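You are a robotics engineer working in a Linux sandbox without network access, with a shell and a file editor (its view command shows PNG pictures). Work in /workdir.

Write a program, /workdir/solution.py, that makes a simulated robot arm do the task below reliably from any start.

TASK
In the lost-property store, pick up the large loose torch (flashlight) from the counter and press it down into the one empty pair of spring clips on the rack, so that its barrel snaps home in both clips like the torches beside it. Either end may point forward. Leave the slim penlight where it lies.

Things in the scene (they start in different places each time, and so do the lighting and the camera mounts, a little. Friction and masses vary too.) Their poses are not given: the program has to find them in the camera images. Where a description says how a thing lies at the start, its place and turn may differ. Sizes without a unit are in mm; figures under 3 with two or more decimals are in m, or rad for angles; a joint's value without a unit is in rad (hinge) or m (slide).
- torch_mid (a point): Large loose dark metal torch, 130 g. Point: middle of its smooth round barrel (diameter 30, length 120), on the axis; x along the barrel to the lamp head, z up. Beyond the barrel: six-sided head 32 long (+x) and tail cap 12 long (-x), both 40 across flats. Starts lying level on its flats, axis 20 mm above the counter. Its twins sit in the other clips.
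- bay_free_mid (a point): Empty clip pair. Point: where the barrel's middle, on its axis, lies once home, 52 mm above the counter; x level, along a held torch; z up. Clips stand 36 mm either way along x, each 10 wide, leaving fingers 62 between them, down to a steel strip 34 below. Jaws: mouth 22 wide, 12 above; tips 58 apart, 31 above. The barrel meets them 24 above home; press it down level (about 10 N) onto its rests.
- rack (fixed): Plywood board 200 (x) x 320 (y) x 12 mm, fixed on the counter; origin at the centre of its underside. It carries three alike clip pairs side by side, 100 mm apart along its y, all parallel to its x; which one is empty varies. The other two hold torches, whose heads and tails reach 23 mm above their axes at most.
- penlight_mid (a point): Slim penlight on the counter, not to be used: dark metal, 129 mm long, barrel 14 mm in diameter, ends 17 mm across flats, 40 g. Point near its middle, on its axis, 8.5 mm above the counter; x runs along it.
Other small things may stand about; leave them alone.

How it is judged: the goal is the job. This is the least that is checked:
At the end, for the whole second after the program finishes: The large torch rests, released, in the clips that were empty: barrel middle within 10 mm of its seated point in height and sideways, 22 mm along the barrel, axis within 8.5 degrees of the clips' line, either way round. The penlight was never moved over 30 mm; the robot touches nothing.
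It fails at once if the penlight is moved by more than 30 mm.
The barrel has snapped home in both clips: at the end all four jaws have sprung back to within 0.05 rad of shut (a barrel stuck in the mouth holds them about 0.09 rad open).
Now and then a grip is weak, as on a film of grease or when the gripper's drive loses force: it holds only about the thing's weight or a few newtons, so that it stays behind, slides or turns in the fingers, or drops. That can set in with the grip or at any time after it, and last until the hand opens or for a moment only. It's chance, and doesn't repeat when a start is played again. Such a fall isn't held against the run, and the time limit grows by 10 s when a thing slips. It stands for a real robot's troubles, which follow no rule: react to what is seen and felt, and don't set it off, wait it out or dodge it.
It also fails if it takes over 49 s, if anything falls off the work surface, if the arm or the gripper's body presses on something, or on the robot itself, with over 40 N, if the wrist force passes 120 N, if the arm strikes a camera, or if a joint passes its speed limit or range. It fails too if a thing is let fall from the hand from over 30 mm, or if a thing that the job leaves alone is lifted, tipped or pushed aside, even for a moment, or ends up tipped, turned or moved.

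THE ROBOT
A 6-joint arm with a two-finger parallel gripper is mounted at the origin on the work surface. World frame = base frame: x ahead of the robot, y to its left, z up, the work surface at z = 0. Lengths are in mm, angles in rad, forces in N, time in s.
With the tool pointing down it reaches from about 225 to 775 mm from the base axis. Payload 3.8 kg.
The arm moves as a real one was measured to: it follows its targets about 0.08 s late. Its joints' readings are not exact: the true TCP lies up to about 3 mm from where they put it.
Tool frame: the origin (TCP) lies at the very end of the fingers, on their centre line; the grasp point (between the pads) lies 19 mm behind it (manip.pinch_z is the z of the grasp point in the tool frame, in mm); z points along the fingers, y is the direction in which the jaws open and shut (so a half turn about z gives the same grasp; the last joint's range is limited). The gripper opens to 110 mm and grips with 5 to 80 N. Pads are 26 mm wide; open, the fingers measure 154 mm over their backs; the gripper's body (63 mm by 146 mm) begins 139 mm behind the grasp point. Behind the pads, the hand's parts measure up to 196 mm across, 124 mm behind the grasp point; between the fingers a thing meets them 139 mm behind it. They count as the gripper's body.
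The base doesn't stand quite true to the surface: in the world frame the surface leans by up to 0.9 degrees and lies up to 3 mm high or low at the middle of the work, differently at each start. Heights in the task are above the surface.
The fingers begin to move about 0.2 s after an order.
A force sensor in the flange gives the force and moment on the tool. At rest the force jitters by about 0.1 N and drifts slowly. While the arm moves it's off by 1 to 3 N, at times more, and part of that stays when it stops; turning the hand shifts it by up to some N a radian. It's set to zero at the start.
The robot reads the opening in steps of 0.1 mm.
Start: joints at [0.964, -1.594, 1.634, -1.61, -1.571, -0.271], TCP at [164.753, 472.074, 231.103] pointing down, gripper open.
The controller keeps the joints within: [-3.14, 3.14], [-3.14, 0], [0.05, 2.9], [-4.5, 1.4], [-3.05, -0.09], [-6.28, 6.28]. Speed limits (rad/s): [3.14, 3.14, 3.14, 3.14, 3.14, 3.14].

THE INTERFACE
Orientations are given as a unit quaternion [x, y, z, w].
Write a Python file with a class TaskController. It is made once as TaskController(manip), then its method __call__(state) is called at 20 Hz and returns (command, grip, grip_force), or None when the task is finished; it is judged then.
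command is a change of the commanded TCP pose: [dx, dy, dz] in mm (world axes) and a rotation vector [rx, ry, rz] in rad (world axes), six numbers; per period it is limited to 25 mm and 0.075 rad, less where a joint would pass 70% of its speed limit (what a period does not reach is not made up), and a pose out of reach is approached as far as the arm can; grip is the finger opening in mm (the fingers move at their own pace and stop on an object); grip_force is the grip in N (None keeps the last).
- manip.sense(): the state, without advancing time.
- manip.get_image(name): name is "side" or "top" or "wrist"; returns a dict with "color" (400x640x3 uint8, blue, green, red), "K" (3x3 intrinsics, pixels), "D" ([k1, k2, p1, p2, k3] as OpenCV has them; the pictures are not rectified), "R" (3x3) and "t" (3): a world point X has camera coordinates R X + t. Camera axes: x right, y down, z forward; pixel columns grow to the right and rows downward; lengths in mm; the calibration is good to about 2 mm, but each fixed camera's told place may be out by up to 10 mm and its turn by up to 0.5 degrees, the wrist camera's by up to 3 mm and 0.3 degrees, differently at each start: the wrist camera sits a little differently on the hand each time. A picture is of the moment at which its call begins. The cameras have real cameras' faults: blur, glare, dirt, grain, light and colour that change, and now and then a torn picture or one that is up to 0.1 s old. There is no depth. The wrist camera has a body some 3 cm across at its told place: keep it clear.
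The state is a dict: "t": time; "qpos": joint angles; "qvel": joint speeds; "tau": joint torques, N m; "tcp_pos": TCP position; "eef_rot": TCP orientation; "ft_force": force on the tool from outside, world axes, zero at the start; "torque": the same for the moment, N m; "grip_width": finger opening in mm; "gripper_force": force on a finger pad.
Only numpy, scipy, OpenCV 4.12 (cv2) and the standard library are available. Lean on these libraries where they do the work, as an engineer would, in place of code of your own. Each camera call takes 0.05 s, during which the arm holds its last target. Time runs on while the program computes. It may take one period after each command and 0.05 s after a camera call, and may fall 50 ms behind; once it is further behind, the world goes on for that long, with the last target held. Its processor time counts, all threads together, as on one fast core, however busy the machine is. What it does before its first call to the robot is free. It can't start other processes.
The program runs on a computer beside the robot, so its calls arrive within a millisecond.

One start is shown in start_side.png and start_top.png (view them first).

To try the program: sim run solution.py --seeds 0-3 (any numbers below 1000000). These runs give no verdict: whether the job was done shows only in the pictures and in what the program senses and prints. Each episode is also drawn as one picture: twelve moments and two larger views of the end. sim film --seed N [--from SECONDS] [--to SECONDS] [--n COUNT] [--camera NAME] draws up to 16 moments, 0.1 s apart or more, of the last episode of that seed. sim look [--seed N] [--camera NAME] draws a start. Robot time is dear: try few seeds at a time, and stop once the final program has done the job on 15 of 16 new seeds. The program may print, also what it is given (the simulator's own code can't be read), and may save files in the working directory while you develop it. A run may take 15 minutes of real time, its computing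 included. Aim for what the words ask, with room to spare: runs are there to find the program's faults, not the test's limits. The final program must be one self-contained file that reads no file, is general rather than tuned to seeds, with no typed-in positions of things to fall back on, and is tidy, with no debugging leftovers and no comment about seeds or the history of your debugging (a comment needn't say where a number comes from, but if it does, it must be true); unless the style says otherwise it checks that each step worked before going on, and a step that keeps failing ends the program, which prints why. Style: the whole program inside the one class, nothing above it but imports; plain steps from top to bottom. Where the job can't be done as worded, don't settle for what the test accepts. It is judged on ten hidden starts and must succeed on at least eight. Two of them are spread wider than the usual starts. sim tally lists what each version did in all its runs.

View /workdir/start_side.png

View /workdir/start_top.png

```bash
cd /workdir; ls -la; sim --help; sim run --help; sim look --help; sim film --help; python3 -V; nproc
```

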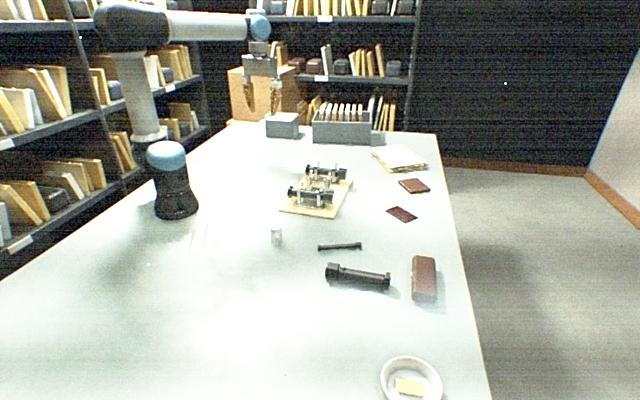

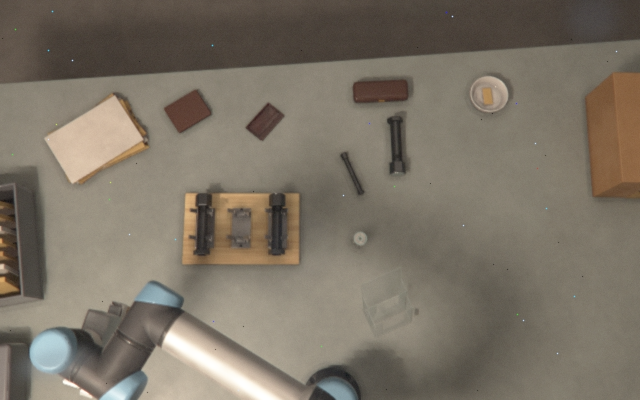

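```text
total 744
drwxr-xr-x  3 agent agent   4096 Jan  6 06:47 .
drwxr-xr-x 23 root  root    4096 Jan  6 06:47 ..
drwxr-xr-x  2 agent agent   4096 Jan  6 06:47 pics
-rw-r--r--  1 agent agent 416926 Jan  1  1970 start_side.png
-rw-r--r--  1 agent agent 329172 Jan  1  1970 start_top.png
usage: sim [-h] {run,look,film,tally} ...

positional arguments:
  {run,look,film,tally}

options:
  -h, --help            show this help message and exit
usage: sim run [-h] [--seeds SEEDS] [--film] program

positional arguments:
  program

options:
  -h, --help     show this help message and exit
  --seeds SEEDS
  --film
usage: sim look [-h] [--seed SEED] [--camera CAMERA]

options:
  -h, --help       show this help message and exit
  --seed SEED
  --camera CAMERA
usage: sim film [-h] [--seed SEED] [--from START] [--to STOP] [--n N]
                [--camera CAMERA]

options:
  -h, --help       show this help message and exit
  --seed SEED
  --from START
  --to STOP
  --n N
  --camera CAMERA
Python 3.13.15
4
```

```bash
cd /workdir; for s in 1 2 3 4 5 6; do sim look --seed $s --camera top; done; sim look --seed 1 --camera wrist; sim look --seed 1; ls pics; sim tally
```

```text
picture: /workdir/pics/look_1.png
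picture: /workdir/pics/look_2.png
picture: /workdir/pics/look_3.png
picture: /workdir/pics/look_4.png
picture: /workdir/pics/look_5.png
picture: /workdir/pics/look_6.png
picture: /workdir/pics/look_7.png
picture: /workdir/pics/look_8.png
look_1.png
look_2.png
look_3.png
look_4.png
look_5.png
look_6.png
look_7.png
look_8.png
no runs yet
```

```bash
cd /workdir; python3 -c "
import cv2,numpy as np
I=[cv2.imread(f'pics/look_{i}.png') for i in range(1,9)]
print([i.shape for i in I])
I=[cv2.resize(i,(640,400)) for i in I]
cv2.imwrite('m.png',np.vstack([np.hstack(I[i:i+2]) for i in range(0,8,2)]))"
```

View /workdir/m.png

```text
[(400, 640, 3), (400, 640, 3), (400, 640, 3), (400, 640, 3), (400, 640, 3), (400, 640, 3), (400, 640, 3), (400, 640, 3)]
```

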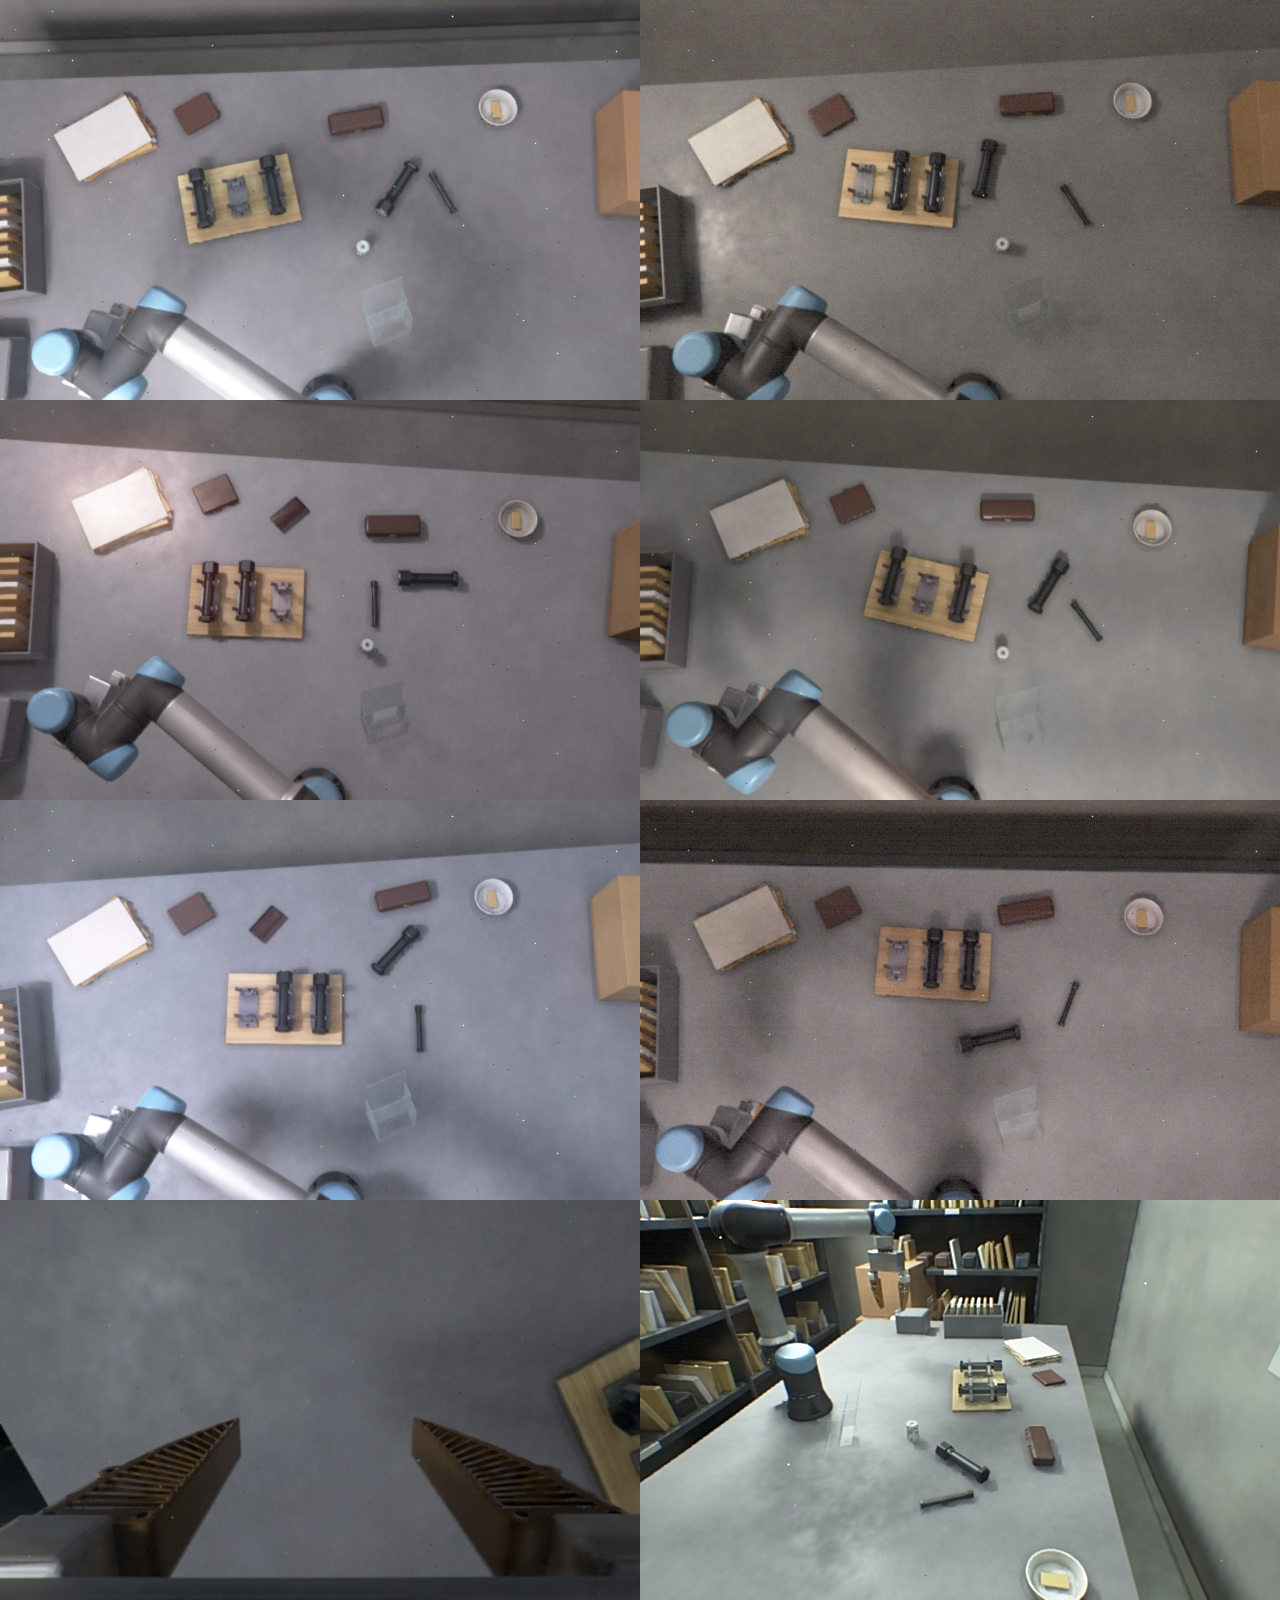

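```bash
cd /workdir; mkdir -p data; cat > probe.py <<'E'
import numpy as np, pickle, time
from scipy.spatial.transform import Rotation as Rot
class TaskController:
    def __init__(s,m):
        s.m=m
        np.set_printoptions(precision=3,suppress=True)
        st=m.sense(); print(st, m.pinch_z, [a for a in dir(m) if a[0]!='_'])
        d={}
        for n in ('top','side','wrist'):
            d[n]=i=m.get_image(n)
            print(n,i['K'],i['D'],i['R'],-i['R'].T@i['t'],i.keys())
        R=Rot.from_quat(st['eef_rot']).as_matrix(); print(R)
        print(R.T@i['R'].T, R.T@(-i['R'].T@i['t']-st['tcp_pos']))
        pickle.dump(d,open('data/probe.pk','wb'))
    def __call__(s,st): return None
E
sim run probe.py --seeds 1
```

```text
seed 1: ran (1.45 s)
  peaks (forces smoothed over 0.04 s; joint_speed as a share of its limit): {'wrist_N': 0.03, 'joint_speed': 0.0}
  printed:
    {'t': 0.0, 'qpos': array([ 0.964, -1.594,  1.634, -1.61 , -1.571, -0.271]), 'qvel': array([-0.   ,  0.   , -0.001, -0.   ,  0.001,  0.001]), 'tau': array([ -0.36 , -23.11 , -24.576,  -2.828,  -0.014,   0.007]), 'tcp_pos': array([164.755, 472.075, 231.101]), 'eef_rot': array([-0.579,  0.815, -0.   ,  0.   ]), 'ft_force': array([0., 0., 0.]), 'torque': array([0.01 , 0.006, 0.004]), 'gripper_force': 0.0, 'grip_width': 110.531} -18.9 ['IKError', 'get_image', 'pinch_z', 'sense']
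    top [[608.6   0.  311.6]
     [  0.  608.6 203. ]
     [  0.    0.    1. ]] [0.016 0.    0.    0.    0.   ] [[-0.033 -0.999 -0.011]
     [-0.977  0.035 -0.212]
     [ 0.213  0.004 -0.977]] [ 168.144   34.932 1674.505] dict_keys(['color', 'K', 'D', 'R', 't'])
    side [[355.489   0.    319.5  ]
     [  0.    355.489 199.5  ]
     [  0.      0.      1.   ]] [-0.05  0.06  0.    0.    0.  ] [[ 0.984  0.172 -0.039]
     [ 0.052 -0.494 -0.868]
     [-0.168  0.852 -0.495]] [ 720.542 -944.792  623.956] dict_keys(['color', 'K', 'D', 'R', 't'])
    wrist [[360.333   0.    320.333]
     [  0.    360.167 199.833]
     [  0.      0.      1.   ]] [-0.028  0.018  0.     0.     0.   ] [[ 0.944 -0.33  -0.001]
     [-0.322 -0.922  0.216]
     [-0.072 -0.203 -0.976]] [182.002 542.608 451.826] dict_keys(['color', 'K', 'D', 'R', 't'])
    [[-0.33  -0.944  0.   ]
     [-0.944  0.33   0.   ]
     [-0.    -0.    -1.   ]]
    [[ 0.     0.976  0.216]
     [-1.     0.     0.001]
     [ 0.001 -0.216  0.976]] [ -72.277    6.959 -220.724]
1 run
```

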